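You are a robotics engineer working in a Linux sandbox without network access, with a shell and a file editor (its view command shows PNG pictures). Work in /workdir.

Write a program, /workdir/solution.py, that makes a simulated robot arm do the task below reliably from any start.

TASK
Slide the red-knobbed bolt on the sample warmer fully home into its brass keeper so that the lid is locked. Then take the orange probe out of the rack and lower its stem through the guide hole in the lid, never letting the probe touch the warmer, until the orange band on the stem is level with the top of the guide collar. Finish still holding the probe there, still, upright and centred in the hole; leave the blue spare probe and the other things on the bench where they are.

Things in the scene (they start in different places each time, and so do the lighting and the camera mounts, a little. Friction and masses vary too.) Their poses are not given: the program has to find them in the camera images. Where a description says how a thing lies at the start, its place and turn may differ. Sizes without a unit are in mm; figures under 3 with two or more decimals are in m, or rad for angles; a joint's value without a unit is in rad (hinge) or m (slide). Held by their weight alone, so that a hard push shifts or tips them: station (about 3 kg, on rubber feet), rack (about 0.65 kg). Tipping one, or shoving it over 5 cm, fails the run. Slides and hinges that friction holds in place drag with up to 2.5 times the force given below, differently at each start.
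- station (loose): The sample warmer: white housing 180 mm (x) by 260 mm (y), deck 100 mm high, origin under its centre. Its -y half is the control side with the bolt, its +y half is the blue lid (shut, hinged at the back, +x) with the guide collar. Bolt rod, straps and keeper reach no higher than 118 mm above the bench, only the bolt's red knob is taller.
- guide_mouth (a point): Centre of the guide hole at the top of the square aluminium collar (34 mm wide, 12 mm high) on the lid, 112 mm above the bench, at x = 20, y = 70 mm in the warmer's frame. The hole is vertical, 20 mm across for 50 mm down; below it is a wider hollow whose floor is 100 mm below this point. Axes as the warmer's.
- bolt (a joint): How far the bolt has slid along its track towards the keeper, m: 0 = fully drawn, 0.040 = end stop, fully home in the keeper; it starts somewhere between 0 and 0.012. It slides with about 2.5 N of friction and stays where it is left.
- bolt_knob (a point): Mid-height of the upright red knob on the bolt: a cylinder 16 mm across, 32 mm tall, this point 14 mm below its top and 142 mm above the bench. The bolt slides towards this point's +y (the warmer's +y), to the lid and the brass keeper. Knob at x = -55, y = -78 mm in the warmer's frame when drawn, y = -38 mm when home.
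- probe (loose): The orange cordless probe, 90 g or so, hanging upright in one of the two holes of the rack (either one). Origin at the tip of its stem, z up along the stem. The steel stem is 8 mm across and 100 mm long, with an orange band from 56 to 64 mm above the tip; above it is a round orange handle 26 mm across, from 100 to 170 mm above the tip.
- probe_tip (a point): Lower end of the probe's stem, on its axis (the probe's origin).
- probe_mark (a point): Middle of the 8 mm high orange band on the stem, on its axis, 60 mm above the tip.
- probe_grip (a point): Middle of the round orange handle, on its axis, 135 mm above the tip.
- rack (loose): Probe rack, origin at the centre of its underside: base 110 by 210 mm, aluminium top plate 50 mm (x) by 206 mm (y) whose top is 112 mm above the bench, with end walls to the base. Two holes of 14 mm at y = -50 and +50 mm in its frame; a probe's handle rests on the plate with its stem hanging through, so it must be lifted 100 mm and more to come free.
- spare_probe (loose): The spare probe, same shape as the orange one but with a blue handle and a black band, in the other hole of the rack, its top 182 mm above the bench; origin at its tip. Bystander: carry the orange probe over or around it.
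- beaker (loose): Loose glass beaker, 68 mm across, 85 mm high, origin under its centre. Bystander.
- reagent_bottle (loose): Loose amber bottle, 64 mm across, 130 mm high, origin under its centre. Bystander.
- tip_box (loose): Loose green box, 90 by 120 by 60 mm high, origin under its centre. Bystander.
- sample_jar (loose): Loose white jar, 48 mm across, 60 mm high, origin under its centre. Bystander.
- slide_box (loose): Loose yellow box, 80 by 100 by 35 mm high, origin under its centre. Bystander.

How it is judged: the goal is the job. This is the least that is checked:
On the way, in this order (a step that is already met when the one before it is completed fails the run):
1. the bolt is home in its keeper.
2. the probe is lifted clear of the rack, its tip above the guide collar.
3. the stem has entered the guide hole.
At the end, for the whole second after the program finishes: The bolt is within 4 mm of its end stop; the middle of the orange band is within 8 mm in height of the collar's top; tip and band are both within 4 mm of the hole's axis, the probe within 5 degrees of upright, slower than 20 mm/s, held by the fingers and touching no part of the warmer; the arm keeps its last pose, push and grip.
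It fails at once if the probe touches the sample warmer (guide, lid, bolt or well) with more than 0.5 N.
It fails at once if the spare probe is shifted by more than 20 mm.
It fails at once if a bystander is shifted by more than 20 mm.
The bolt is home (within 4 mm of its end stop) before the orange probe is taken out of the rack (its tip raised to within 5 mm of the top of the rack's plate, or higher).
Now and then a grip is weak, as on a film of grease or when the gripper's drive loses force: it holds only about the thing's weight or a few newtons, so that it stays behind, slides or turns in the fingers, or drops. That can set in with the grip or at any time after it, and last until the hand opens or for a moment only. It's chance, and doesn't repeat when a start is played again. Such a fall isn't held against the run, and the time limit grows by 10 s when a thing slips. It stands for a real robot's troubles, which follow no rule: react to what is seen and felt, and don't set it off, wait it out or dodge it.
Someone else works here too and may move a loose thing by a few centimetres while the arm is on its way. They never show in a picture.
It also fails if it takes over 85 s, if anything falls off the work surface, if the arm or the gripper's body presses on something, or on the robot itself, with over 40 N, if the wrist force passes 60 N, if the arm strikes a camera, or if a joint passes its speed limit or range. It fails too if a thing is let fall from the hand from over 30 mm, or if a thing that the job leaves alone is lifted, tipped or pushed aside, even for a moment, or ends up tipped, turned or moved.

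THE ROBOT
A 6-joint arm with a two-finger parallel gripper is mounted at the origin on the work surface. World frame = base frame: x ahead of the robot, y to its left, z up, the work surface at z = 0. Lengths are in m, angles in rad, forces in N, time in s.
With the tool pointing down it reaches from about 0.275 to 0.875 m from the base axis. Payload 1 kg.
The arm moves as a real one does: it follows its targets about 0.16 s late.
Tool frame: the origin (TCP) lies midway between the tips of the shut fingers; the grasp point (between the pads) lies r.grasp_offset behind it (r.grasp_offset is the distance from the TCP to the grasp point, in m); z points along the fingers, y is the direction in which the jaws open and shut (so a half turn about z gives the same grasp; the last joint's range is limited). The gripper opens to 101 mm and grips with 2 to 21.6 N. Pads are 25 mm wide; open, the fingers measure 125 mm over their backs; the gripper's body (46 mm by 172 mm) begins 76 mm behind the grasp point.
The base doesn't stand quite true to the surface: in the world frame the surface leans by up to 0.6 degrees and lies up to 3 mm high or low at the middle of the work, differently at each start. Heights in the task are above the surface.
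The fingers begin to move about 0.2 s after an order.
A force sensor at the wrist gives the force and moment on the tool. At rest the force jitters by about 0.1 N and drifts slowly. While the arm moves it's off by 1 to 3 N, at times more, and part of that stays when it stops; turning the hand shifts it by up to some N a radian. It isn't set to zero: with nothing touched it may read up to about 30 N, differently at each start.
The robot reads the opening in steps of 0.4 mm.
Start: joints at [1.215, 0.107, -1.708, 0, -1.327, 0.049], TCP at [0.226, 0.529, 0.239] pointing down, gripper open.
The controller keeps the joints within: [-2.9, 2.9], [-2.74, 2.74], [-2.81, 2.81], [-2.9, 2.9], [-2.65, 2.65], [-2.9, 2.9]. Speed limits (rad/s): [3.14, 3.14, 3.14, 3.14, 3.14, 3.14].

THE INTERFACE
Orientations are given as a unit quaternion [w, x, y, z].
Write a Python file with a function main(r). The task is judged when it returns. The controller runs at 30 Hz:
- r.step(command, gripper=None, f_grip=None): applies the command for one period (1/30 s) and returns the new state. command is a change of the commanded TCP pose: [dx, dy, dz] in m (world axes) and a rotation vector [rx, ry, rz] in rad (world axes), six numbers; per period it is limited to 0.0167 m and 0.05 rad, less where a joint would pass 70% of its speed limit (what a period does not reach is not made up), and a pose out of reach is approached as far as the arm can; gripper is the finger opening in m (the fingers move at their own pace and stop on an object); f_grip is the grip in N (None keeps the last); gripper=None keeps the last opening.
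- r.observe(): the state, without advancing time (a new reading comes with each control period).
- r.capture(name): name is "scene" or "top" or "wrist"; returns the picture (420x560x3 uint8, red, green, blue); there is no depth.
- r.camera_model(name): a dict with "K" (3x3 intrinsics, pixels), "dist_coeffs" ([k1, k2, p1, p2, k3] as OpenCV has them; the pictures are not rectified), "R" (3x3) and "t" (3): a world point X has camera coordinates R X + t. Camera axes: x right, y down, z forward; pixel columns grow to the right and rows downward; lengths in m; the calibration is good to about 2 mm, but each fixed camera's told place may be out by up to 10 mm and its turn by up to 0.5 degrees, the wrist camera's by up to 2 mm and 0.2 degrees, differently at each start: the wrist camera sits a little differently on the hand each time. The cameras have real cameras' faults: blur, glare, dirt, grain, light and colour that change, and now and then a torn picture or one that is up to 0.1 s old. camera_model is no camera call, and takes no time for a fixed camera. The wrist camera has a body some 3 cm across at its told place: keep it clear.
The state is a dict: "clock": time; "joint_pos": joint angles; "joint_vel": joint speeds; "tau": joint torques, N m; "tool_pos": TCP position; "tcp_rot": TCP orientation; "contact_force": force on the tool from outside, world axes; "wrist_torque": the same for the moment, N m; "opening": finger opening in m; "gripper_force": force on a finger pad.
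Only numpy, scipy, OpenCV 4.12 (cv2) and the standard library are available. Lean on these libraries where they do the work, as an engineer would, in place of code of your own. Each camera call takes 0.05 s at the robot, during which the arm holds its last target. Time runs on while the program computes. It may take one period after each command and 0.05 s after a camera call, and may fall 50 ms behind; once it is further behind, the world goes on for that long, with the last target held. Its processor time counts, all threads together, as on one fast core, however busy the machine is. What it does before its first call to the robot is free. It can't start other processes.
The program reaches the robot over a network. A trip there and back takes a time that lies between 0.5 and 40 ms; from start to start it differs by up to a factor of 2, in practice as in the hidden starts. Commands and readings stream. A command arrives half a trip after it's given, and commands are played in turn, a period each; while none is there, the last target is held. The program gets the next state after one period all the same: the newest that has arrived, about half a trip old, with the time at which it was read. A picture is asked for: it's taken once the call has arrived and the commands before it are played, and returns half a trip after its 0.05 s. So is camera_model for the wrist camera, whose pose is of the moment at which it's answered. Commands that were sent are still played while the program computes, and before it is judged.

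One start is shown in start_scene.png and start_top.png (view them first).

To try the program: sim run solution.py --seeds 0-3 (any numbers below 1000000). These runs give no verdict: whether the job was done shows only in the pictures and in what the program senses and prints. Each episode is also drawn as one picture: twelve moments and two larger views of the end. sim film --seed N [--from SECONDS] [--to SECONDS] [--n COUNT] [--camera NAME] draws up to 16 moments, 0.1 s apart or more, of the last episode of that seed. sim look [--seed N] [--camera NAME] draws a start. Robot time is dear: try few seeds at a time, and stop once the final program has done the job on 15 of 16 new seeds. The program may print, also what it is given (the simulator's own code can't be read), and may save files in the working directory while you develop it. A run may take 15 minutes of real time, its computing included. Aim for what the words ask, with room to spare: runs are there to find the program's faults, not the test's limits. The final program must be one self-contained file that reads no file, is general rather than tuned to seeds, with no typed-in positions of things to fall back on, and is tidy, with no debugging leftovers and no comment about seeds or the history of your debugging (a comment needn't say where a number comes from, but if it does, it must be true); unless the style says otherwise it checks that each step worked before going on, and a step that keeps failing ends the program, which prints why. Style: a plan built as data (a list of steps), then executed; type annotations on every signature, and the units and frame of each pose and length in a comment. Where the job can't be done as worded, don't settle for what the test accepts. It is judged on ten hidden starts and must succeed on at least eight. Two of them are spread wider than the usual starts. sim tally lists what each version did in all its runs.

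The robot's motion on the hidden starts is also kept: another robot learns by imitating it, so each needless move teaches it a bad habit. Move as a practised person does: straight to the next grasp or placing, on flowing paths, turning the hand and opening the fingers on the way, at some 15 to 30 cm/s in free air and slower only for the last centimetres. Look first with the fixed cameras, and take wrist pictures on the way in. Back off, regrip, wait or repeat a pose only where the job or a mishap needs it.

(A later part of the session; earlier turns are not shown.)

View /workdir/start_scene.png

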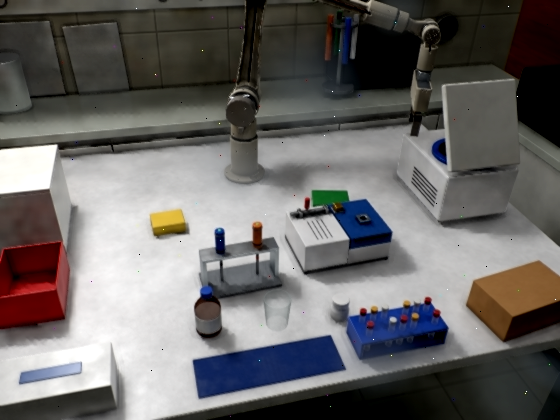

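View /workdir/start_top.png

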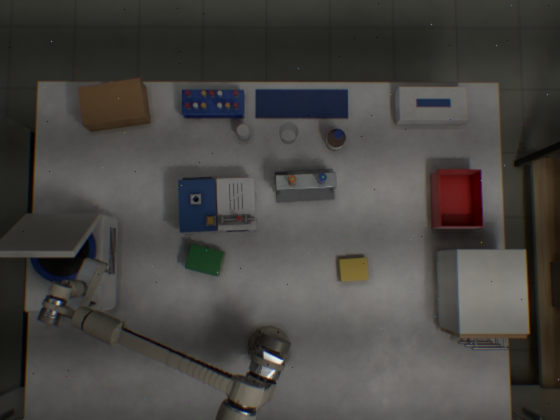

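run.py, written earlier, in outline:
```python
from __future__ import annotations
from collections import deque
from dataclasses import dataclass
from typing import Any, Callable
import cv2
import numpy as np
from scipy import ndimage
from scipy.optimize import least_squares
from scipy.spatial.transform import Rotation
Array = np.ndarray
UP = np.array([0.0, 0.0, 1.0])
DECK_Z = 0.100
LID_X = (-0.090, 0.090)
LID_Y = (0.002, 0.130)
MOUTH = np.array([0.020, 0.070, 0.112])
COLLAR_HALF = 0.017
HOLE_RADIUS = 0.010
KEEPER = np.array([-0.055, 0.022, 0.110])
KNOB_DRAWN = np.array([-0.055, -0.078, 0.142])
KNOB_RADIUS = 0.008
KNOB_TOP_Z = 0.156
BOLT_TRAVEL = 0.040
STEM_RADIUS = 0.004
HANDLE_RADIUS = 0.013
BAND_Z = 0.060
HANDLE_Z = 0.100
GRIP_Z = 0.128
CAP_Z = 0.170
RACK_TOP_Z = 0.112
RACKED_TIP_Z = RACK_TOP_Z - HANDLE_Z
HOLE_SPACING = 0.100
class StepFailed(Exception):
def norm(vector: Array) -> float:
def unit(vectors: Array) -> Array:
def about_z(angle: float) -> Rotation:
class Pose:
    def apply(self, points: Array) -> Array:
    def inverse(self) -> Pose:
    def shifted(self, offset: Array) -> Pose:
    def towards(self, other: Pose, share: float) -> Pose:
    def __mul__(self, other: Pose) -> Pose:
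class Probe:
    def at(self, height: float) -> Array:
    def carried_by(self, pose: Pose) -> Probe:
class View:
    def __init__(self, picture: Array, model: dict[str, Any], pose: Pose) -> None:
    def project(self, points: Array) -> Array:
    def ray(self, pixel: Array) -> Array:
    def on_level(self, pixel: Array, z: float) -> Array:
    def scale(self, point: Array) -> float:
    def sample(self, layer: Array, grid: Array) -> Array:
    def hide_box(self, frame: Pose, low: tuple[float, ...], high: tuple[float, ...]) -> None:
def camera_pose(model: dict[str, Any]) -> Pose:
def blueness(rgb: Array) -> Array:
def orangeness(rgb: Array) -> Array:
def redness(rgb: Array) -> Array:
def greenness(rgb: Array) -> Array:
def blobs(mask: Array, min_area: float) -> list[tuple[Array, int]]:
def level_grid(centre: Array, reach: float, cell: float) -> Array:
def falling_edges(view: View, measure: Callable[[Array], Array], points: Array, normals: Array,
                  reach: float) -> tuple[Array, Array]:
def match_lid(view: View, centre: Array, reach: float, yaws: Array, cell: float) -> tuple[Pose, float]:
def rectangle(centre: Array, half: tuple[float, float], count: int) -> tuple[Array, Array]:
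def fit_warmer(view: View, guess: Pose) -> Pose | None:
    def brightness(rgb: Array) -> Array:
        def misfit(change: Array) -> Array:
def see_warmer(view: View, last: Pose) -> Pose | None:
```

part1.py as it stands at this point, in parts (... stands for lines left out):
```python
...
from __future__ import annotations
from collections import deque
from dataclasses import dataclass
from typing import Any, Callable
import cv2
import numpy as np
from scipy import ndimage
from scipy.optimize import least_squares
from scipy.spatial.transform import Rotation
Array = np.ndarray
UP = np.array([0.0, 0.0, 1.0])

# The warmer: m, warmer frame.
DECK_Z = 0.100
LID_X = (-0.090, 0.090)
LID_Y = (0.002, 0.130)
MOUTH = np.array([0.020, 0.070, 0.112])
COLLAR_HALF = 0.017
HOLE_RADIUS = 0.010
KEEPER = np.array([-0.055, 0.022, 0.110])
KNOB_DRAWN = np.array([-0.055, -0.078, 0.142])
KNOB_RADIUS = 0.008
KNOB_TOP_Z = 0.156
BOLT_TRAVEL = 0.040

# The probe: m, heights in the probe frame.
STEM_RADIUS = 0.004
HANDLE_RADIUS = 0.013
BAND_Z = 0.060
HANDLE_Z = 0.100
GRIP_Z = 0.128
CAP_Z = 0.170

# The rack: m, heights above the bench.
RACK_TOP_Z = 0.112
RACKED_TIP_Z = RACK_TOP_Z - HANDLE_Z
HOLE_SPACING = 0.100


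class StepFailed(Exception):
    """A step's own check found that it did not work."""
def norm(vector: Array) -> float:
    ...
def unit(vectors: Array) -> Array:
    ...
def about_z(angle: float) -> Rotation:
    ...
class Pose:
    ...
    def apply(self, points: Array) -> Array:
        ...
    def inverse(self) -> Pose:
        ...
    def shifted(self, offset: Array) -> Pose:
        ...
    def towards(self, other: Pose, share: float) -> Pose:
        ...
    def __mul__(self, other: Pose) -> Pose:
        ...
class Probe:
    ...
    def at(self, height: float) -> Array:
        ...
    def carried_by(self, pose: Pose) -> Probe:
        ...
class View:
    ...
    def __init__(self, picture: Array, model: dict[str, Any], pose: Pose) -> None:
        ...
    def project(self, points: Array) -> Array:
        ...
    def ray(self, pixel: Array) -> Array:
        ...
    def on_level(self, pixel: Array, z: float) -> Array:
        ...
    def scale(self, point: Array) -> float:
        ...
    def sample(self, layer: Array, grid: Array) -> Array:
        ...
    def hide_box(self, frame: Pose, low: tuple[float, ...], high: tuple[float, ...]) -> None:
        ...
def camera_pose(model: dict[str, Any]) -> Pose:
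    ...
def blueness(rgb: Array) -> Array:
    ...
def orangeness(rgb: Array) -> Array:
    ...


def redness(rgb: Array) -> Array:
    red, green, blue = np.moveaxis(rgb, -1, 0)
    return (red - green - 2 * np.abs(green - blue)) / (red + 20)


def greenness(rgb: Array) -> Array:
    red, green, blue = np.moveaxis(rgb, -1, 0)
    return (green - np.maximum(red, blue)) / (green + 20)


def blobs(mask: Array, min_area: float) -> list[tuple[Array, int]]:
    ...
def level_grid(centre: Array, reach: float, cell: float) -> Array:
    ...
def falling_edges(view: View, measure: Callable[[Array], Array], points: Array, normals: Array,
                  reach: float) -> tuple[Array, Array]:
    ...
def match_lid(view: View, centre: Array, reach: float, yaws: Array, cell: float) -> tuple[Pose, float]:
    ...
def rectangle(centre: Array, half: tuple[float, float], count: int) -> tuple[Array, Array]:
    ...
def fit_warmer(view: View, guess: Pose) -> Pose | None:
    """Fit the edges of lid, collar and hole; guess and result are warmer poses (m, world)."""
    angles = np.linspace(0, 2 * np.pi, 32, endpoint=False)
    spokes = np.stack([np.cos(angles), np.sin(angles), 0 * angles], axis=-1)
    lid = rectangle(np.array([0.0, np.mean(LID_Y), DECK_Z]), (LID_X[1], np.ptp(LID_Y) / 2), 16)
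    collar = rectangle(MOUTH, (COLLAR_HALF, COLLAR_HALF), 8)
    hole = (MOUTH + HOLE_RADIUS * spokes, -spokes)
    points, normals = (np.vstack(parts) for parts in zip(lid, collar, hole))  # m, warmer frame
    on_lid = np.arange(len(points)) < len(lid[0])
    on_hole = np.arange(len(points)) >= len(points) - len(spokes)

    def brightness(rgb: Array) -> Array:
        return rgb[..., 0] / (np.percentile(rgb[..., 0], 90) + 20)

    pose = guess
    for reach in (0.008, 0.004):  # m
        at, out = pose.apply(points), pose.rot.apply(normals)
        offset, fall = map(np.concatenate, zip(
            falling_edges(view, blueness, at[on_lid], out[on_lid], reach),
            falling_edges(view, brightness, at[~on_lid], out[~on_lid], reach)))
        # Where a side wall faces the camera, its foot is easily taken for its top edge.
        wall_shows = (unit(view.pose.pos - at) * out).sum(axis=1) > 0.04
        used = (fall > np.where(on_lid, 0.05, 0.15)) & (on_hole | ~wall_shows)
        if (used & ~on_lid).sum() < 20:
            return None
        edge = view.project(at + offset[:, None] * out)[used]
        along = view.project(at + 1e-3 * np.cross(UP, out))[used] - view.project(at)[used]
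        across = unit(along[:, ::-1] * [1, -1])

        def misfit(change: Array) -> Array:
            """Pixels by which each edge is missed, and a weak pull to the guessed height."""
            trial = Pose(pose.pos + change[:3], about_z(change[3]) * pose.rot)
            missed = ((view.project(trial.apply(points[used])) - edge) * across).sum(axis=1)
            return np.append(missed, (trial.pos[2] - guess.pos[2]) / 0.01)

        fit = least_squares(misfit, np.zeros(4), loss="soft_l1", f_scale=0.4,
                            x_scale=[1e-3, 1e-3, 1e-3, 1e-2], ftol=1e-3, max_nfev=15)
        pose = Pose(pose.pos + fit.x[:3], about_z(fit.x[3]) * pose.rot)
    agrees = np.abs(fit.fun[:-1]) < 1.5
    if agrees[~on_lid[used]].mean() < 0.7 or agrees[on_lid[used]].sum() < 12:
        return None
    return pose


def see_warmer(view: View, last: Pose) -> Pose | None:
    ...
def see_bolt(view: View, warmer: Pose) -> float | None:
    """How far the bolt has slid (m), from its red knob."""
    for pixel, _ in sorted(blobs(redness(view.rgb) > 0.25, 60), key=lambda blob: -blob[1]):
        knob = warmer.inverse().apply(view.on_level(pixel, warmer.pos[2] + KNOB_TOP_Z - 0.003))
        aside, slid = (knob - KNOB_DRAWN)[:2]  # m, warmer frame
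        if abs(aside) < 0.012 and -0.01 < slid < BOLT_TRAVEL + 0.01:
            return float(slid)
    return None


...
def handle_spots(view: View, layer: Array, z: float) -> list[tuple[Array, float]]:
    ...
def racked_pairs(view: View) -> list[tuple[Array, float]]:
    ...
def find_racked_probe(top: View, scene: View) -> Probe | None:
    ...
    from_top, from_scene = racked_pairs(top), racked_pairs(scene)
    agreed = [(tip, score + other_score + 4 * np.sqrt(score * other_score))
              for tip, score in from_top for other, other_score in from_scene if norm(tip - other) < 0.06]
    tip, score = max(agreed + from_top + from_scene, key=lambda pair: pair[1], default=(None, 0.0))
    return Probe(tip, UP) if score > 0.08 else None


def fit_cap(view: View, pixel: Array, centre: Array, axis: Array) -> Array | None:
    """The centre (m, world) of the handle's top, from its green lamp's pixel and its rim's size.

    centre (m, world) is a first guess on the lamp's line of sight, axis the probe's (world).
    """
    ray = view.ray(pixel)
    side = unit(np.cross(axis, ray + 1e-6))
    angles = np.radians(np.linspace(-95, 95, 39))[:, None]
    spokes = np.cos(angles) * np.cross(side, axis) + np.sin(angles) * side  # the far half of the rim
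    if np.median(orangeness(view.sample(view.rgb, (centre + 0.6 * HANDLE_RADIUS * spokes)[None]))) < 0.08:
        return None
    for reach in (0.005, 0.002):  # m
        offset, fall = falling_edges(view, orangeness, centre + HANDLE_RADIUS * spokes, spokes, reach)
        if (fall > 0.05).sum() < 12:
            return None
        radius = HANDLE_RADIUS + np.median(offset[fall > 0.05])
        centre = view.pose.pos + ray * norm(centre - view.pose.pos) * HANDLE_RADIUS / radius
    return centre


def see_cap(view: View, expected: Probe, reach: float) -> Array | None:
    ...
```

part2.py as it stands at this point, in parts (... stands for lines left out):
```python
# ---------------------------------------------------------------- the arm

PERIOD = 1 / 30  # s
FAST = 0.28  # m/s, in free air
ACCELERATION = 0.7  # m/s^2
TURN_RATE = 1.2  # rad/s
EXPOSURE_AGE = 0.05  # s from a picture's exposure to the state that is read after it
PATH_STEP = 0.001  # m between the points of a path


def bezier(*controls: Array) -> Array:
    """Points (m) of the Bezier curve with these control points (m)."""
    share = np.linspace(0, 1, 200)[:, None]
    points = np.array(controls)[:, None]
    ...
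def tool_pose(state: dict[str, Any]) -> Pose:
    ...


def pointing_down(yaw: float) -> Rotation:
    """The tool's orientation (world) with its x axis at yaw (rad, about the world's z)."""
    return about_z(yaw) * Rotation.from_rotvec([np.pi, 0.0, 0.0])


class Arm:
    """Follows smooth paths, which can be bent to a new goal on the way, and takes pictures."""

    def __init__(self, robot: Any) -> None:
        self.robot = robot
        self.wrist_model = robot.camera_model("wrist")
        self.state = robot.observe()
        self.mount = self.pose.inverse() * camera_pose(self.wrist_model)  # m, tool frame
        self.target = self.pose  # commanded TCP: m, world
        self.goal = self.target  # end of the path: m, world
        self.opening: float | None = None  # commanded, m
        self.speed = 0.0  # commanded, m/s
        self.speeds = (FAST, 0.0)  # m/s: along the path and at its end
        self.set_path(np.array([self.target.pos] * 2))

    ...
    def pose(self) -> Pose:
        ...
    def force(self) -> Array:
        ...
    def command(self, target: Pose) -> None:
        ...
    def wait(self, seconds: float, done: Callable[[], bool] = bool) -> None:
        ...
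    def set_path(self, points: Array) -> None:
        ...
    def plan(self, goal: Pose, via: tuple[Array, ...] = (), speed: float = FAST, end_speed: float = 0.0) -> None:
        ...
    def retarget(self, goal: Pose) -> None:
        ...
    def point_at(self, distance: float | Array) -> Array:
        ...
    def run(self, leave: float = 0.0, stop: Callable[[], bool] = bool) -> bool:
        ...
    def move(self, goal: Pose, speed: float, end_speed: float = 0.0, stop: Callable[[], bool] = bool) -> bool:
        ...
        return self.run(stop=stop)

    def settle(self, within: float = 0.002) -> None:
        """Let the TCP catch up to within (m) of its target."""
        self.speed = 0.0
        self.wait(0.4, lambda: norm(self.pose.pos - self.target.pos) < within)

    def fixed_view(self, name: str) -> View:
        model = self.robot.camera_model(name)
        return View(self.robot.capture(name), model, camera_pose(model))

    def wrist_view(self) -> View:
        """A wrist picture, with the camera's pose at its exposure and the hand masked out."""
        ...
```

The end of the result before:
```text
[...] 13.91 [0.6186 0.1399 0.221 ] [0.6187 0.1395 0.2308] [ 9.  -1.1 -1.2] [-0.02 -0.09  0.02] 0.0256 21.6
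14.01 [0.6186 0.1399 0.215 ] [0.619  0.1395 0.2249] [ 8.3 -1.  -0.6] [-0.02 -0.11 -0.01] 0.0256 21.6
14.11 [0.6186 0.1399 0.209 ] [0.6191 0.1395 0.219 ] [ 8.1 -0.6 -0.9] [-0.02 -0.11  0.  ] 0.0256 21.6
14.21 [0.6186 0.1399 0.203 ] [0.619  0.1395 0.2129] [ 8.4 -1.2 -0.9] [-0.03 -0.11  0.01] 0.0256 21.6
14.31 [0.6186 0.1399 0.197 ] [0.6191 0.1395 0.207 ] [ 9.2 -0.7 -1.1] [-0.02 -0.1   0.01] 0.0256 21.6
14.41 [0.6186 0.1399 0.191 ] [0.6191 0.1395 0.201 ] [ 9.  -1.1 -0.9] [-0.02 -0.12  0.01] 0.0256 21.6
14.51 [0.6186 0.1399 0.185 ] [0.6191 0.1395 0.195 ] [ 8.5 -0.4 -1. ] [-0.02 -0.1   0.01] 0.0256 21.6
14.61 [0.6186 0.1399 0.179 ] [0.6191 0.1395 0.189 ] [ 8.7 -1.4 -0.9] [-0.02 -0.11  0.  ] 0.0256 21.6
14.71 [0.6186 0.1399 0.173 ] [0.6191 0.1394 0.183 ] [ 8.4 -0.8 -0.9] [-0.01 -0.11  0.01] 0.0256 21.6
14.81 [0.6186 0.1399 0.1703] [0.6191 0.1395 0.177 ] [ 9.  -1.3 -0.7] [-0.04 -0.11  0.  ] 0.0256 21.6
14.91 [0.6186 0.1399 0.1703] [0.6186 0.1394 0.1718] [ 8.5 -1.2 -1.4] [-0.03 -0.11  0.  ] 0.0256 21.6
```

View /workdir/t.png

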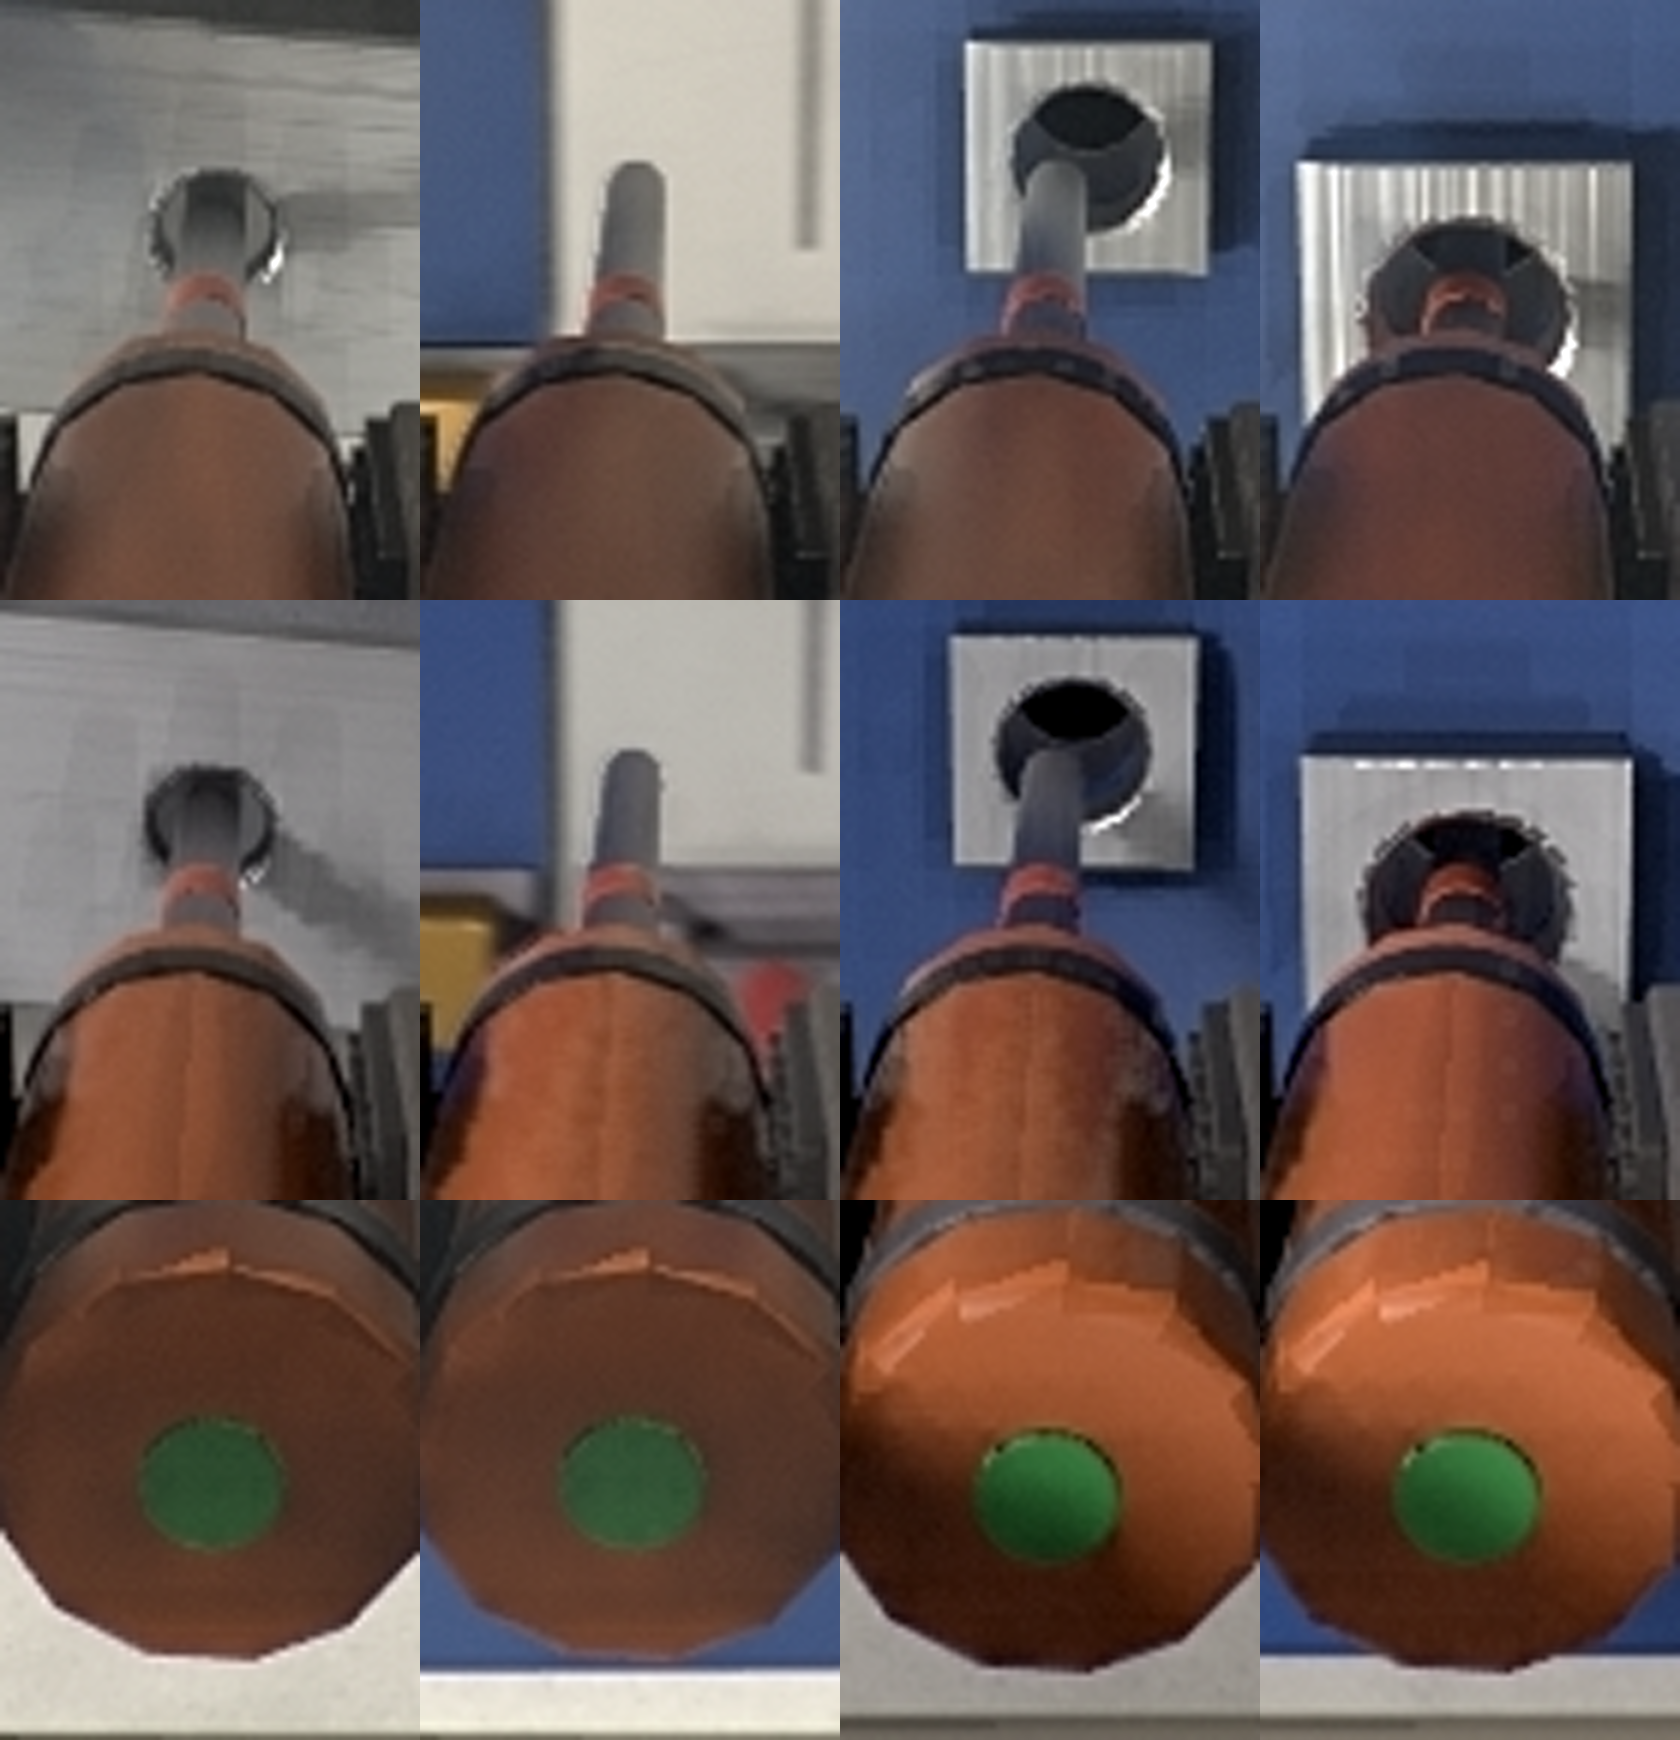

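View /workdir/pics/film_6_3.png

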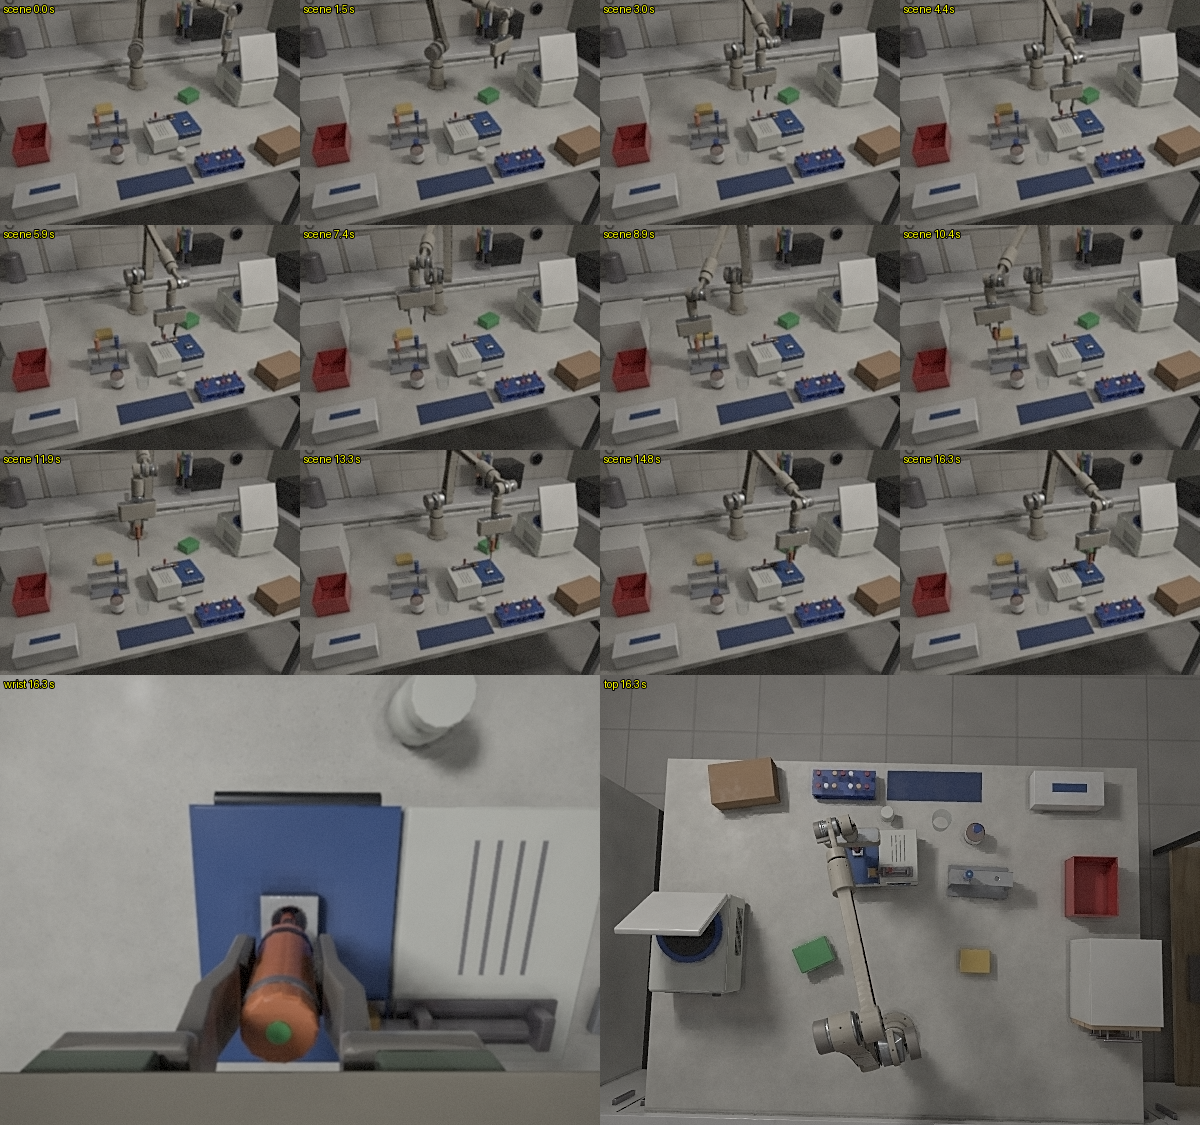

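```bash
cd /workdir; python3 - <<'E'
s=open('part1.py').read()
s=s[:s.index('def fit_cap')]
s=s.replace('''CAP_Z = 0.170
''','''CAP_Z = 0.170
LAMP_Z = 0.171  # the green lamp in the middle of the handle's top
LAMP_RADIUS = 0.004
''').replace("BAND_Z = 0.060\n","BAND_Z = 0.060\nBAND_HALF = 0.004\n")
s=s.replace('''def greenness(''','''def warmth(rgb: Array) -> Array:
    red, green, _ = np.moveaxis(rgb, -1, 0)
    return (red - green) / (red + 30)


def greenness(''')
s=s.replace('''    hole = (MOUTH + HOLE_RADIUS * spokes, -spokes)
    points, normals = (np.vstack(parts) for parts in zip(lid, collar, hole))  # m, warmer frame
    on_lid = np.arange(len(points)) < len(lid[0])
''','''    seam = (np.linspace([-0.03, SEAM_Y, DECK_Z], [0.08, SEAM_Y, DECK_Z], 14), np.tile([0.0, 1.0, 0.0], (14, 1)))
    hole = (MOUTH + HOLE_RADIUS * spokes, -spokes)
    points, normals = (np.vstack(parts) for parts in zip(lid, seam, collar, hole))  # m, warmer frame
    on_lid = np.arange(len(points)) < len(lid[0])
    on_collar = points[:, 2] > DECK_Z
''').replace("if (used & ~on_lid).sum() < 20","if (used & on_collar).sum() < 20").replace("if agrees[~on_lid[used]].mean() < 0.7 or agrees[on_lid[used]].sum() < 12","if agrees[on_collar[used]].mean() < 0.7 or agrees[~on_collar[used]].sum() < 8")
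s=s.replace("MOUTH = np","SEAM_Y = -0.001  # the white deck's edge beside the lid\nMOUTH = np")
s=s.replace("if abs(aside) < 0.012","if abs(aside) < 0.015")
s+='''def orange_lamps(view: View) -> list[tuple[Array, float]]:
    """Centre and width (pixels) of each green lamp that has orange all around it."""
    lamps = []
    for pixel, area in blobs(greenness(view.rgb) > 0.07, 20):
        radius = np.sqrt(area / np.pi)  # pixels
        if radius > 20:
            continue
        half = int(2.3 * radius) + 2
        patch = cv2.getRectSubPix(view.rgb, (2 * half + 1, 2 * half + 1), tuple(pixel))
        out = np.hypot(*np.mgrid[-half:half + 1, -half:half + 1]) / radius
        rim = (out > 1.6) & (out < 2.2)
        if (warmth(patch[rim]) > 0.1).mean() < 0.7:
            continue
        inner, outer = np.median(warmth(patch[out < 0.6])), np.median(warmth(patch[rim]))
        moments = cv2.moments(((warmth(patch) < (inner + outer) / 2) & (out < 1.5)).astype(np.uint8))
        centre = pixel - half + np.array([moments["m10"], moments["m01"]]) / moments["m00"]
        lamps.append((centre, 4 * np.sqrt(moments["mu20"] / moments["m00"])))
    return lamps


def see_hanging_probe(view: View, last: Probe) -> Probe | None:
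    """The upright probe (m, world), at the height where it last was and within 12 cm of there."""
    tips = [view.on_level(pixel, last.at(LAMP_Z)[2]) - LAMP_Z * UP for pixel, _ in orange_lamps(view)]
    return next((Probe(tip, UP) for tip in tips if norm(tip - last.tip) < 0.12), None)


def see_band(view: View, probe: Probe) -> Array | None:
    """The pixel of the band's middle on the stem's axis, near that of probe (m, world)."""
    side = unit(np.cross(probe.axis, view.pose.pos - probe.at(BAND_Z)))
    angles = np.linspace(-1.1, 1.1, 9)[:, None]
    front = STEM_RADIUS * (np.cos(angles) * np.cross(side, probe.axis) + np.sin(angles) * side)
    flanks = STEM_RADIUS * np.outer([-1.5, -1.25, 1.25, 1.5], side)
    shifts = np.stack(np.meshgrid(np.arange(-6, 6.1, 0.25), np.arange(-12, 12.1, 0.25)), axis=-1).reshape(-1, 2)
    layer = warmth(view.rgb)

    def response(ring: Array, heights: tuple[float, ...]) -> Array:
        """Mean warmth, for each shift, of a ring of points (m) at heights in half band widths."""
        pixels = view.project(np.vstack([probe.at(BAND_Z + h * BAND_HALF) + ring for h in heights]))
        return cv2.remap(layer, (shifts[:, None] + pixels).astype(np.float32), None, cv2.INTER_LINEAR).mean(axis=1)

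    band = response(front, (-0.7, 0.0, 0.7))
    around = np.array([response(front, (-2.2, -1.4)), response(front, (1.4, 2.2)), response(flanks, (-0.7, 0.7))])
    best = np.argmax(band - around.mean(axis=0))
    return view.project(probe.at(BAND_Z)) + shifts[best] if band[best] - around[:, best].max() > 0.03 else None


def see_held_probe(view: View, tool: Pose, last: Probe, pads_z: float) -> tuple[Probe, bool] | None:
    """The probe in the fingers (m, tool frame), and whether it has moved there since last.

    tool is the tool frame in the world (m), pads_z (m, tool frame) the level of the grasp point.
    """
    expected = view.project(tool.apply(last.at(LAMP_Z)))
    lamps = [lamp for lamp in orange_lamps(view) if abs(lamp[0][0] - expected[0]) < 25]
    if not lamps:
        return None
    lamp, width = lamps[0]
    moved = norm(lamp - expected) > 2.5
    gripped = (pads_z - last.tip[2]) / last.axis[2]  # m, probe frame
    # How far each may be off: x and y between the pads, slide along the stem (m), two tilts (rad).
    doubt = np.array([0.001, 0.002, 0.02, 0.02, 0.005] if moved else [0.002, 0.002, 0.003, 0.007, 0.005])

    def changed(change: Array) -> Probe:
        x, y, slide, *tilt = change * doubt
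        axis = unit(last.axis + [*tilt, 0.0])
        return Probe(last.at(gripped) + [x, y, 0.0] - (gripped + slide) * axis, axis)

    def misfit(change: Array, band: Array | None) -> Array:
        probe = changed(change).carried_by(tool)
        top = probe.at(LAMP_Z)
        return np.hstack([change, (view.project(top) - lamp) / 0.3,
                          (2 * LAMP_RADIUS * view.scale(top) - width) / 0.6,
                          [] if band is None else (view.project(probe.at(BAND_Z)) - band) / 0.5])

    fit = least_squares(misfit, np.zeros(5), args=(None,), method="lm")
    band = see_band(view, changed(fit.x).carried_by(tool))
    if band is not None:
        with_band = least_squares(misfit, fit.x, args=(band,), method="lm")
        fit = with_band if with_band.cost < fit.cost + 8 else fit
    return changed(fit.x), moved


def hide_probe(view: View, probe: Probe) -> None:
    """Mark what lies behind the probe (m, world) as hidden."""
    frame = Pose(probe.tip, Rotation.align_vectors(probe.axis, UP)[0])
    for radius, low, high in ((STEM_RADIUS, 0.0, HANDLE_Z), (HANDLE_RADIUS, HANDLE_Z, CAP_Z)):
        view.hide_box(frame, (-radius, -radius, low), (radius, radius, high))
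'''
open('part1.py','w').write(s)
s=open('part2.py').read()
s=s.replace("self.target = self.pose  #","self.target = START  #")
s=s.replace('''class Arm:''','''START = Pose(np.array([0.2264, 0.5286, 0.239]), pointing_down(1.166))  # the controller's first target: m, world


class Arm:''').replace("PATH_STEP = 0.001 ","GRIP_FORCE = 21.6  # N\nPATH_STEP = 0.001 ")
s=s.replace('''    def fixed_view(''','''    def halt(self) -> None:
        """Stop at once, taking back the part of the motion that the TCP has not made yet."""
        here = self.pose
        count = int(norm(here.pos - self.target.pos) / 0.008) + 1
        for remaining in range(count, 0, -1):
            self.command(Pose(self.target.towards(here, 1 / remaining).pos, self.target.rot))
        self.speed = 0.0

    def bumps(self, limit: float) -> Callable[[], bool]:
        """A test that holds once the upward force on the hand has grown by limit (N)."""
        free = self.force[2]
        return lambda: self.force[2] - free > limit

    def fixed_view(''')
open('part2.py','w').write(s)
E
cat > part3.py <<'E'


# ---------------------------------------------------------------- the job

WORK_OPENING = 0.070  # m between the pads, for the knob and for the handle
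PUSH_Z = 0.133  # TCP while pushing the knob: m, warmer frame
NEAR = 0.10  # m/s, over the last centimetres
CLEARANCE = 0.018  # m kept above things


class ProbeSlipped(StepFailed):
    """The probe is no longer firmly in the fingers."""


class Job:
    """What is known of the bench, and the actions that the plan's steps call."""

    warmer: Pose  # m, world
    probe: Probe  # while it is not held: m, world
    held: Probe  # while it is held: m, tool frame

    def __init__(self, robot: Any) -> None:
        self.arm = Arm(robot)
        self.pads_z = -float(robot.grasp_offset)  # the grasp point: m, tool frame
        self.bolt = 0.0  # m slid
        self.slips = 0  # pictures in a row in which the probe had moved in the fingers

    # Looking

    def look_at_warmer(self, view: View) -> bool:
        seen = see_warmer(view, self.warmer)
        self.warmer = seen or self.warmer
        dbg(self, 'warmer', seen and (seen.apply(MOUTH), round(float(seen.rot.as_rotvec()[2]), 3)))
        return seen is not None

    def look_at_bolt(self) -> bool:
        view = self.arm.wrist_view()
        slid = see_bolt(view, self.warmer) if self.look_at_warmer(view) else None
        self.bolt = self.bolt if slid is None else slid
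        dbg(self, 'bolt', slid)
        return slid is not None

    def look_at_probe(self) -> bool:
        seen = see_hanging_probe(self.arm.wrist_view(), self.probe)
        self.probe = seen or self.probe
        dbg(self, 'probe', seen and seen.tip)
        return seen is not None

    def look_at_hand(self) -> View:
        """Measure the probe in the fingers; returns the picture with the probe masked out."""
        for _ in range(3):
            view = self.arm.wrist_view()
            tool = view.pose * self.arm.mount.inverse()
            seen = None if self.hand_empty() else see_held_probe(view, tool, self.held, self.pads_z)
            dbg(self, 'held', seen)
            if seen:
                self.held, moved = seen
                self.slips = self.slips + 1 if moved else 0
                hide_probe(view, self.held.carried_by(tool))
                return view
        raise ProbeSlipped("the probe is not upright between the fingers")

    def look_at_guide(self) -> bool:
        view = self.look_at_hand()
        if self.slips > 1 or self.held.at(CAP_Z)[2] > self.pads_z - 0.008:
            raise ProbeSlipped("the probe is sliding out of the fingers")
        return self.look_at_warmer(view)

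    def hand_empty(self) -> bool:
        return self.arm.state["opening"] < 1.5 * HANDLE_RADIUS

    # Goals for the TCP (m, world)

    def behind_knob(self, slid: float, z: float) -> Pose:
        """One pad touches the knob of a bolt that has slid so far (m); z in m, warmer frame."""
        y = KNOB_DRAWN[1] + slid - KNOB_RADIUS + WORK_OPENING / 2
        yaw = (self.warmer.rot.as_rotvec()[2] + np.pi / 2) % np.pi - np.pi / 2
        return Pose(self.warmer.apply(np.array([KNOB_DRAWN[0], y, z])), pointing_down(yaw))

    def on_probe(self, height: float) -> Pose:
        """On the hanging probe's axis at height (m, probe frame), turned as for the knob."""
        return Pose(self.probe.at(height), self.behind_knob(0.0, PUSH_Z).rot)

    def tip_at(self, place: Array) -> Pose:
        """The held probe is upright with its tip at place (m, world)."""
        rot = self.arm.goal.rot
        rot = Rotation.align_vectors(UP, rot.apply(self.held.axis))[0] * rot
        return Pose(place - rot.apply(self.held.tip), rot)

    def on_guide(self, height: float) -> Pose:
        """The held probe is on the guide's axis with its tip height (m) above the collar."""
        return self.tip_at(self.warmer.apply(MOUTH) + height * UP)

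    # Shared motions

    def home_in(self, look: Callable[[], bool], gate: Callable[[], Pose], tolerance: float) -> None:
        """Run the planned path, bending it to gate() until a picture moves that by under tolerance (m)."""
        arm = self.arm
        if arm.marks[-1] > 0.1:
            arm.run(leave=0.08)
            look()
            arm.retarget(gate())
        arm.run(leave=0.015)
        for _ in range(4):
            confirmed = look() and norm(gate().pos - arm.goal.pos) < tolerance
            if confirmed:
                arm.retarget(gate())
                arm.run()
                return
            arm.move(gate(), NEAR)
            arm.settle(0.004)
        raise StepFailed("the wrist camera gives no steady sight of the goal")

    def rise_to(self, z: float) -> None:
        """Bring the TCP straight up to height z (m, world) if it is lower."""
        climb = z - self.arm.target.pos[2]
        if climb > 0.002:
            self.arm.move(self.arm.target.shifted(climb * UP), 0.15, NEAR)

    # Steps

    def survey(self) -> None:
        top, scene = self.arm.fixed_view("top"), self.arm.fixed_view("scene")
        reachable = np.array([0.5, 0.0, DECK_Z])  # middle of the arm's range: m, world
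        for view in (top, scene):
            self.warmer, score = match_lid(view, reachable, 0.55, np.radians(np.arange(-180, 180, 6)), 0.006)
            if score > 0.58:
                break
        else:
            raise StepFailed("the fixed cameras do not show the warmer")
        probe = find_racked_probe(top, scene)
        if probe is None:
            raise StepFailed("the fixed cameras do not show the orange probe")
        self.probe = probe
        dbg(self, 'survey', self.warmer.apply(MOUTH), score, probe.tip)

    def reach_knob(self) -> None:
        arm = self.arm
        arm.opening = WORK_OPENING

        def gate() -> Pose:
            return self.behind_knob(self.bolt - 0.018, KNOB_TOP_Z + 0.014)

        self.rise_to(gate().pos[2])
        way = gate().pos - arm.target.pos  # m, world
        # Setting off sideways keeps the hand away from the tall equipment at the bench's end.
        via = (arm.target.pos + [0.0, 0.4 * way[1], 0.02], gate().pos + min(0.3 * norm(way), 0.11) * UP)
        arm.plan(gate(), via, end_speed=NEAR)
        self.home_in(self.look_at_bolt, gate, 0.012)
        arm.plan(self.behind_knob(self.bolt - 0.005, PUSH_Z), (self.behind_knob(self.bolt - 0.018, PUSH_Z).pos,),
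                 NEAR, 0.05)
        if not arm.run(stop=arm.bumps(6.0)):
            arm.halt()
            raise StepFailed("a finger landed on something")
        self.look_at_bolt()
        aside, ahead, _ = self.warmer.rot.inv().apply(self.behind_knob(self.bolt, PUSH_Z).pos - arm.target.pos)
        if abs(aside) > 0.007 or ahead < -0.006:
            raise StepFailed("the knob is not in front of the pad")

    def push_bolt(self) -> None:
        arm = self.arm

        def push() -> float:
            """N on the knob: the reading is the mean over both pads, and only one touches."""
            return 2 * arm.state["gripper_force"]

        arm.move(self.behind_knob(BOLT_TRAVEL, PUSH_Z), 0.06, 0.02, lambda: push() > 14.0)
        at_stop = min(max(push(), 2.5) + 2.5, 12.0)  # N
        stopped = not arm.move(self.behind_knob(BOLT_TRAVEL + 0.014, PUSH_Z), 0.02, stop=lambda: push() > at_stop)
        seen = self.look_at_bolt() or self.look_at_bolt()
        pad = self.warmer.rot.inv().apply(arm.pose.pos - self.behind_knob(0.0, PUSH_Z).pos)[1]  # m slid
        dbg(self, 'push', stopped, at_stop, push(), pad)
        arm.speed = 0.0
        arm.plan(self.behind_knob(pad - 0.012, KNOB_TOP_Z + 0.008), (self.behind_knob(pad - 0.010, PUSH_Z).pos,) * 2,
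                 0.15, 0.15)
        arm.run()
        if not stopped or (self.bolt if seen else pad) < BOLT_TRAVEL - 0.003:
            raise StepFailed("the bolt did not reach its end stop")

    def reach_probe(self) -> None:
        arm = self.arm
        arm.opening = WORK_OPENING

        def gate() -> Pose:
            return self.on_probe(CAP_Z + CLEARANCE)

        rise = min(0.5 * norm(gate().pos - arm.target.pos), 0.1)  # m
        arm.plan(gate(), (arm.target.pos + rise * UP, gate().pos + 0.8 * rise * UP), end_speed=NEAR)
        self.home_in(self.look_at_probe, gate, 0.012)
        if not arm.move(self.on_probe(GRIP_Z + self.pads_z), 0.12, stop=arm.bumps(6.0)):
            arm.halt()
            raise StepFailed("a finger landed on something")

    def grip_probe(self) -> None:
        arm = self.arm
        if not (self.look_at_probe() or self.look_at_probe()):
            raise StepFailed("the probe is not between the fingers")
        grasp = self.on_probe(GRIP_Z + self.pads_z)
        along, across, _ = np.abs(arm.target.inverse().apply(grasp.pos))  # m, tool frame
        if across > 0.02 or along > 0.04:
            raise StepFailed("the probe is not between the fingers")
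        if across > 0.003 or along > 0.006:
            arm.move(grasp, NEAR)
        arm.opening = 0.0
        arm.wait(1.2, lambda: arm.state["gripper_force"] > 0.5 * GRIP_FORCE)
        arm.wait(0.1)
        if abs(arm.state["opening"] - 2 * HANDLE_RADIUS) > 0.004:
            raise StepFailed("the fingers did not close on the handle")
        self.look_at_probe()
        self.held, self.slips = self.probe.carried_by(arm.pose.inverse()), 0

    def lift_probe(self) -> None:
        arm = self.arm
        clear = arm.target.shifted((HANDLE_Z + CLEARANCE) * UP)
        arm.move(arm.target.shifted(0.006 * UP), 0.03, 0.03)
        arm.plan(clear, (), 0.16, 0.16)
        arm.run(leave=0.025, stop=self.hand_empty)
        self.look_at_hand()
        if self.held.at(GRIP_Z)[2] > self.pads_z + 0.008 and self.slips:
            raise ProbeSlipped("the probe lags behind the fingers")
        arm.run()

    def carry_probe(self) -> None:
        arm = self.arm
        goal = self.on_guide(CLEARANCE)
        arm.plan(goal, self.arch(goal))
        for leave in (0.08, 0.0, 0.0, 0.0, 0.0):  # m of path
            if not arm.run(leave, self.hand_empty):
                raise ProbeSlipped("the probe fell on the way")
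            if leave == 0:
                arm.settle()
            seen = self.look_at_guide()
            goal = self.on_guide(CLEARANCE)
            if leave == 0 and seen and not self.slips and norm((goal.pos - arm.target.pos)[:2]) < 0.004:
                return
            arm.retarget(goal)
        raise StepFailed("the wrist camera gives no steady sight of the guide")

    def arch(self, goal: Pose) -> tuple[Array, Array]:
        """Control points (m, world) of the lowest arch to goal that takes the tip over spare probe and knob."""
        knob = self.warmer.apply(KNOB_DRAWN + [0.0, BOLT_TRAVEL, 0.0])
        for rise in np.arange(0.0, 0.2, 0.01):
            via = (self.arm.target.pos + rise * UP, goal.pos + 0.8 * rise * UP)
            tips = bezier(self.arm.target.pos, *via, goal.pos) + goal.rot.apply(self.held.tip)
            from_slot, from_knob = (np.linalg.norm((tips - place)[:, :2], axis=1) for place in (self.probe.tip, knob))
            tops = np.select([np.abs(from_slot - HOLE_SPACING) < 0.025, from_knob < 0.04],
                             [RACKED_TIP_Z + CAP_Z, KNOB_TOP_Z])
            if (tips[:, 2] > tops + CLEARANCE).all():
                break
        return via

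    def insert_probe(self) -> None:
        arm = self.arm
        arm.plan(self.on_guide(0.004), (self.on_guide(0.012).pos,), 0.04, 0.04)
        arm.run(stop=self.hand_empty)
        for speed in (0.06, 0.015, 0.015, 0.015, 0.015):  # m/s
            arm.move(self.on_guide(-BAND_Z), speed, stop=self.hand_empty)
            arm.settle(0.0015)
            self.look_at_guide()
            probe = self.held.carried_by(self.warmer.inverse() * arm.pose)  # m, warmer frame
            aside = max(norm((point - MOUTH)[:2]) for point in (probe.tip, probe.at(BAND_Z)))
            dbg(self, 'final', probe.tip - MOUTH, probe.at(BAND_Z) - MOUTH)
            if not self.slips and aside < 0.0022 and abs(probe.at(BAND_Z)[2] - MOUTH[2]) < 0.0035:
                return
        raise StepFailed("the band does not settle at the collar")

    # Recovery

    def regain_probe(self) -> None:
        """Make ready to grip the probe afresh."""
        arm = self.arm
        arm.halt()
        for _ in range(6): arm.wait(.2); arm.wrist_view()  # dbg
        arm.fixed_view('top'); arm.fixed_view('scene')  # dbg
        raise RuntimeError('todo')


@dataclass(frozen=True)
class Step:
    """An action that checks its own result; if that fails, recover runs and the plan resumes at retry_from."""
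    name: str
    action: Callable[[Job], None]
    retry_from: str
    recover: Callable[[Job], None] | None = None


PLAN = [
    Step("survey", Job.survey, retry_from="survey"),
    Step("reach the knob", Job.reach_knob, retry_from="reach the knob"),
    Step("push the bolt home", Job.push_bolt, retry_from="reach the knob"),
    Step("reach the probe", Job.reach_probe, retry_from="reach the probe", recover=Job.regain_probe),
    Step("grip the probe", Job.grip_probe, retry_from="reach the probe", recover=Job.regain_probe),
    Step("lift the probe", Job.lift_probe, retry_from="reach the probe", recover=Job.regain_probe),
    Step("carry it to the guide", Job.carry_probe, retry_from="reach the probe", recover=Job.regain_probe),
    Step("lower it to the band", Job.insert_probe, retry_from="reach the probe", recover=Job.regain_probe),
]
MAX_FAILURES = 4  # of any one step


def execute(plan: list[Step], job: Job) -> None:
    names = [step.name for step in plan]
    failures = dict.fromkeys(names, 0)
    index = 0
    while index < len(plan):
        step = plan[index]
        try:
            step.action(job)
            index += 1
        except StepFailed as failure:
            failures[step.name] += 1
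            if failures[step.name] == MAX_FAILURES:
                raise StepFailed(f"'{step.name}' keeps failing: {failure}") from failure
            print(f"'{step.name}' failed, trying again: {failure}")
            if step.recover:
                step.recover(job)
            index = names.index(step.retry_from)


def main(r: Any) -> None:
    cv2.setNumThreads(1)
    try:
        execute(PLAN, Job(r))
        print("Done: the bolt is home and the probe is held in the guide.")
    except StepFailed as failure:
        print(f"Stopped: {failure}")
E
cat >> rec.py <<'E'
np.set_printoptions(precision=4,suppress=True,linewidth=200)
def dbg(job,*a): print(f"{job.arm.state['clock']:.2f}",*[round(float(x),4) if isinstance(x,(float,np.floating)) else x for x in a])
E
cat > mk.sh <<'E'
cat part1.py part2.py part3.py rec.py > run.py; echo "TAG='$1'" >> run.py; [ -n "$2" ] && cat $2 >> run.py
cat part1.py part2.py part3.py | grep -v 'dbg' > solution.py
E
sh mk.sh b
cat > t2.py <<'E'
import pickle,time,sys
from run import *
cv2.setNumThreads(1)
def views(f):
    L=pickle.load(open(f,'rb'))
    e=[e for e in L if e[0]=='mod' and e[1]=='wrist'][0]
    class R:
        q=[e[3]]
        def camera_model(s,n):return e[2]
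        def observe(s):return s.q.pop(0)
        def capture(s,n):return s.i
    r=R();a=Arm(r);M={x[1]:x[2] for x in L if x[0]=='mod'};O=[]
    for c in L:
        if c[0]=='cap':
            if c[1]=='wrist':r.q=[c[3],c[4]];r.i=c[2];v=a.wrist_view();O.append((c[1],v,v.pose*a.mount.inverse(),c[4],c[2]))
            else:O.append((c[1],View(c[2],M[c[1]],camera_pose(M[c[1]])),None,c[4],c[2]))
    return O
if __name__=='__main__':
  for f in sys.argv[1:]:
    O=views(f);w,_=match_lid(O[0][1],np.array([.5,0,.1]),.5,np.radians(np.arange(-180,180,6)),.006);p=find_racked_probe(O[0][1],O[1][1]);h=None
    for n,v,T,s,_ in O[2:]:
        if n!='wrist':continue
        t=time.time();x=None
        if h:
            x=see_held_probe(v,T,h,-.0115)
            if x:h=x[0];x=(x,see_band(v,h.carried_by(T)),v.project(T.apply(h.tip+[.004,0,0])),2*LAMP_RADIUS*v.scale(T.apply(h.at(LAMP_Z))));hide_probe(v,h.carried_by(T))
        else:
            q=see_hanging_probe(v,p);p=q or p;x=q and q.tip
            if s['opening']<.03:h=x=p.carried_by(T.inverse())
        g=see_warmer(v,w);w=g or w
        print(round(s['clock'],1),g and (g.apply(MOUTH),round(float(g.rot.as_rotvec()[2]),3),see_bolt(v,w)),orange_lamps(v),x,round(time.time()-t,3))
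E
python3 t2.py d/a_*.pkl | sed 's/array//g;s/np.float64//g'
```

```text
2.4 (([0.6239, 0.2021, 0.1099]), -0.28, 0.0067858138419624875) [] None 0.04
2.8 (([0.6238, 0.2   , 0.1128]), -0.29, 0.007903837936975258) [] None 0.036
5.3 None [] None 0.032
7.4 None [(([426.4436, 183.6408]), (9.497929905280298))] [ 0.5458 -0.3392  0.012 ] 0.023
7.8 None [(([283.5543, 239.6263]), (11.11777472940684))] [ 0.5434 -0.3189  0.012 ] 0.022
9.8 None [(([259.8172, 331.7133]), (23.30157984310322))] Probe(tip=([ 0.0001, -0.0006,  0.1167]), axis=([ 0.0013,  0.0004, -1.    ])) 0.023
10.6 None [(([259.7253, 331.7659]), (23.098156821514987))] ((Probe(tip=([-0.0024, -0.0016,  0.1207]), axis=([-0.0002,  0.0046, -1.    ])), False), ([268.3624, 228.0254]), ([270.5561, 200.4149]), 24.380476997153185) 0.045
12.9 (([0.6402, 0.1952, 0.1112]), -0.28, 0.009232043202096932) [(([259.5956, 331.731 ]), (23.197990017090902))] ((Probe(tip=([-0.0027, -0.0019,  0.1222]), axis=([-0.0044,  0.0057, -1.    ])), False), ([268.2968, 228.105 ]), ([270.2103, 200.3326]), 24.025062299506114) 0.055
13.9 (([0.6398, 0.1915, 0.1137]), -0.291, 0.013988950004754738) [(([259.7588, 331.7179]), (23.37784542060486))] ((Probe(tip=([-0.0024, -0.0019,  0.1227]), axis=([-0.0082,  0.0058, -0.9999])), False), ([268.343 , 227.7574]), ([270.2355, 199.8313]), 23.90103647399478) 0.057
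15.6 None [(([260.0391, 331.731 ]), (23.586482111119253))] ((Probe(tip=([-0.0023, -0.002 ,  0.1229]), axis=([-0.0102,  0.0069, -0.9999])), False), ([268.2779, 227.5921]), ([270.099 , 199.5838]), 23.839082795647464) 0.049
2.8 (([0.6183, 0.1413, 0.1109]), 0.061, 0.0067046180166956265) [] None 0.032
3.2 (([0.6184, 0.1405, 0.1123]), 0.055, 0.006934328507968365) [] None 0.031
5.7 None [] None 0.033
7.6 None [(([373.716 , 231.6667]), (9.337473201948237))] [ 0.5341 -0.3274  0.012 ] 0.024
8.0 None [(([287.6792, 234.7132]), (10.879595185384842))] [ 0.5346 -0.3267  0.012 ] 0.023
9.7 None [(([259.1076, 334.1426]), (22.96484311977454))] Probe(tip=([-0.0006, -0.0009,  0.1166]), axis=([ 0.0009,  0.0008, -1.    ])) 0.022
10.5 None [(([259.0835, 334.1367]), (23.015079351395237))] ((Probe(tip=([-0.0003, -0.0024,  0.1191]), axis=([-0.0113,  0.0084, -0.9999])), False), ([267.4213, 226.3297]), ([269.5421, 198.2612]), 24.745190229543912) 0.041
12.6 (([0.6176, 0.1445, 0.111 ]), 0.062, 0.04224274872625423) [(([258.884 , 333.9974]), (23.345221359111225))] ((Probe(tip=([-0.0003, -0.0028,  0.1206]), axis=([-0.0173,  0.0095, -0.9998])), False), ([267.3269, 226.4036]), ([269.1703, 197.8509]), 24.361411601894225) 0.05
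13.3 None [(([259.0868, 334.0424]), (23.066413207894932))] ((Probe(tip=([-0.0004, -0.0026,  0.122 ]), axis=([-0.0222,  0.0085, -0.9997])), False), ([267.5391, 226.163 ]), ([269.3979, 197.655 ]), 24.018954602356924) 0.044
15.0 None [(([258.9972, 334.1272]), (23.33899420715663))] ((Probe(tip=([ 0.0003, -0.0029,  0.1223]), axis=([-0.0277,  0.0097, -0.9996])), False), ([267.261 , 225.4526]), ([269.087 , 196.7059]), 23.9565222305868) 0.046
2.0 (([0.5532, 0.3699, 0.1114]), 0.32, 0.006825996501028803) [] None 0.033
2.4 (([0.5538, 0.3699, 0.1127]), 0.313, 0.004635184562964426) [] None 0.033
4.9 (([0.5546, 0.3691, 0.1134]), 0.311, 0.040575323233575225) [] None 0.034
6.7 None [(([395.8914, 280.6524]), (8.91465702742899))] [ 0.4238 -0.127   0.012 ] 0.022
```

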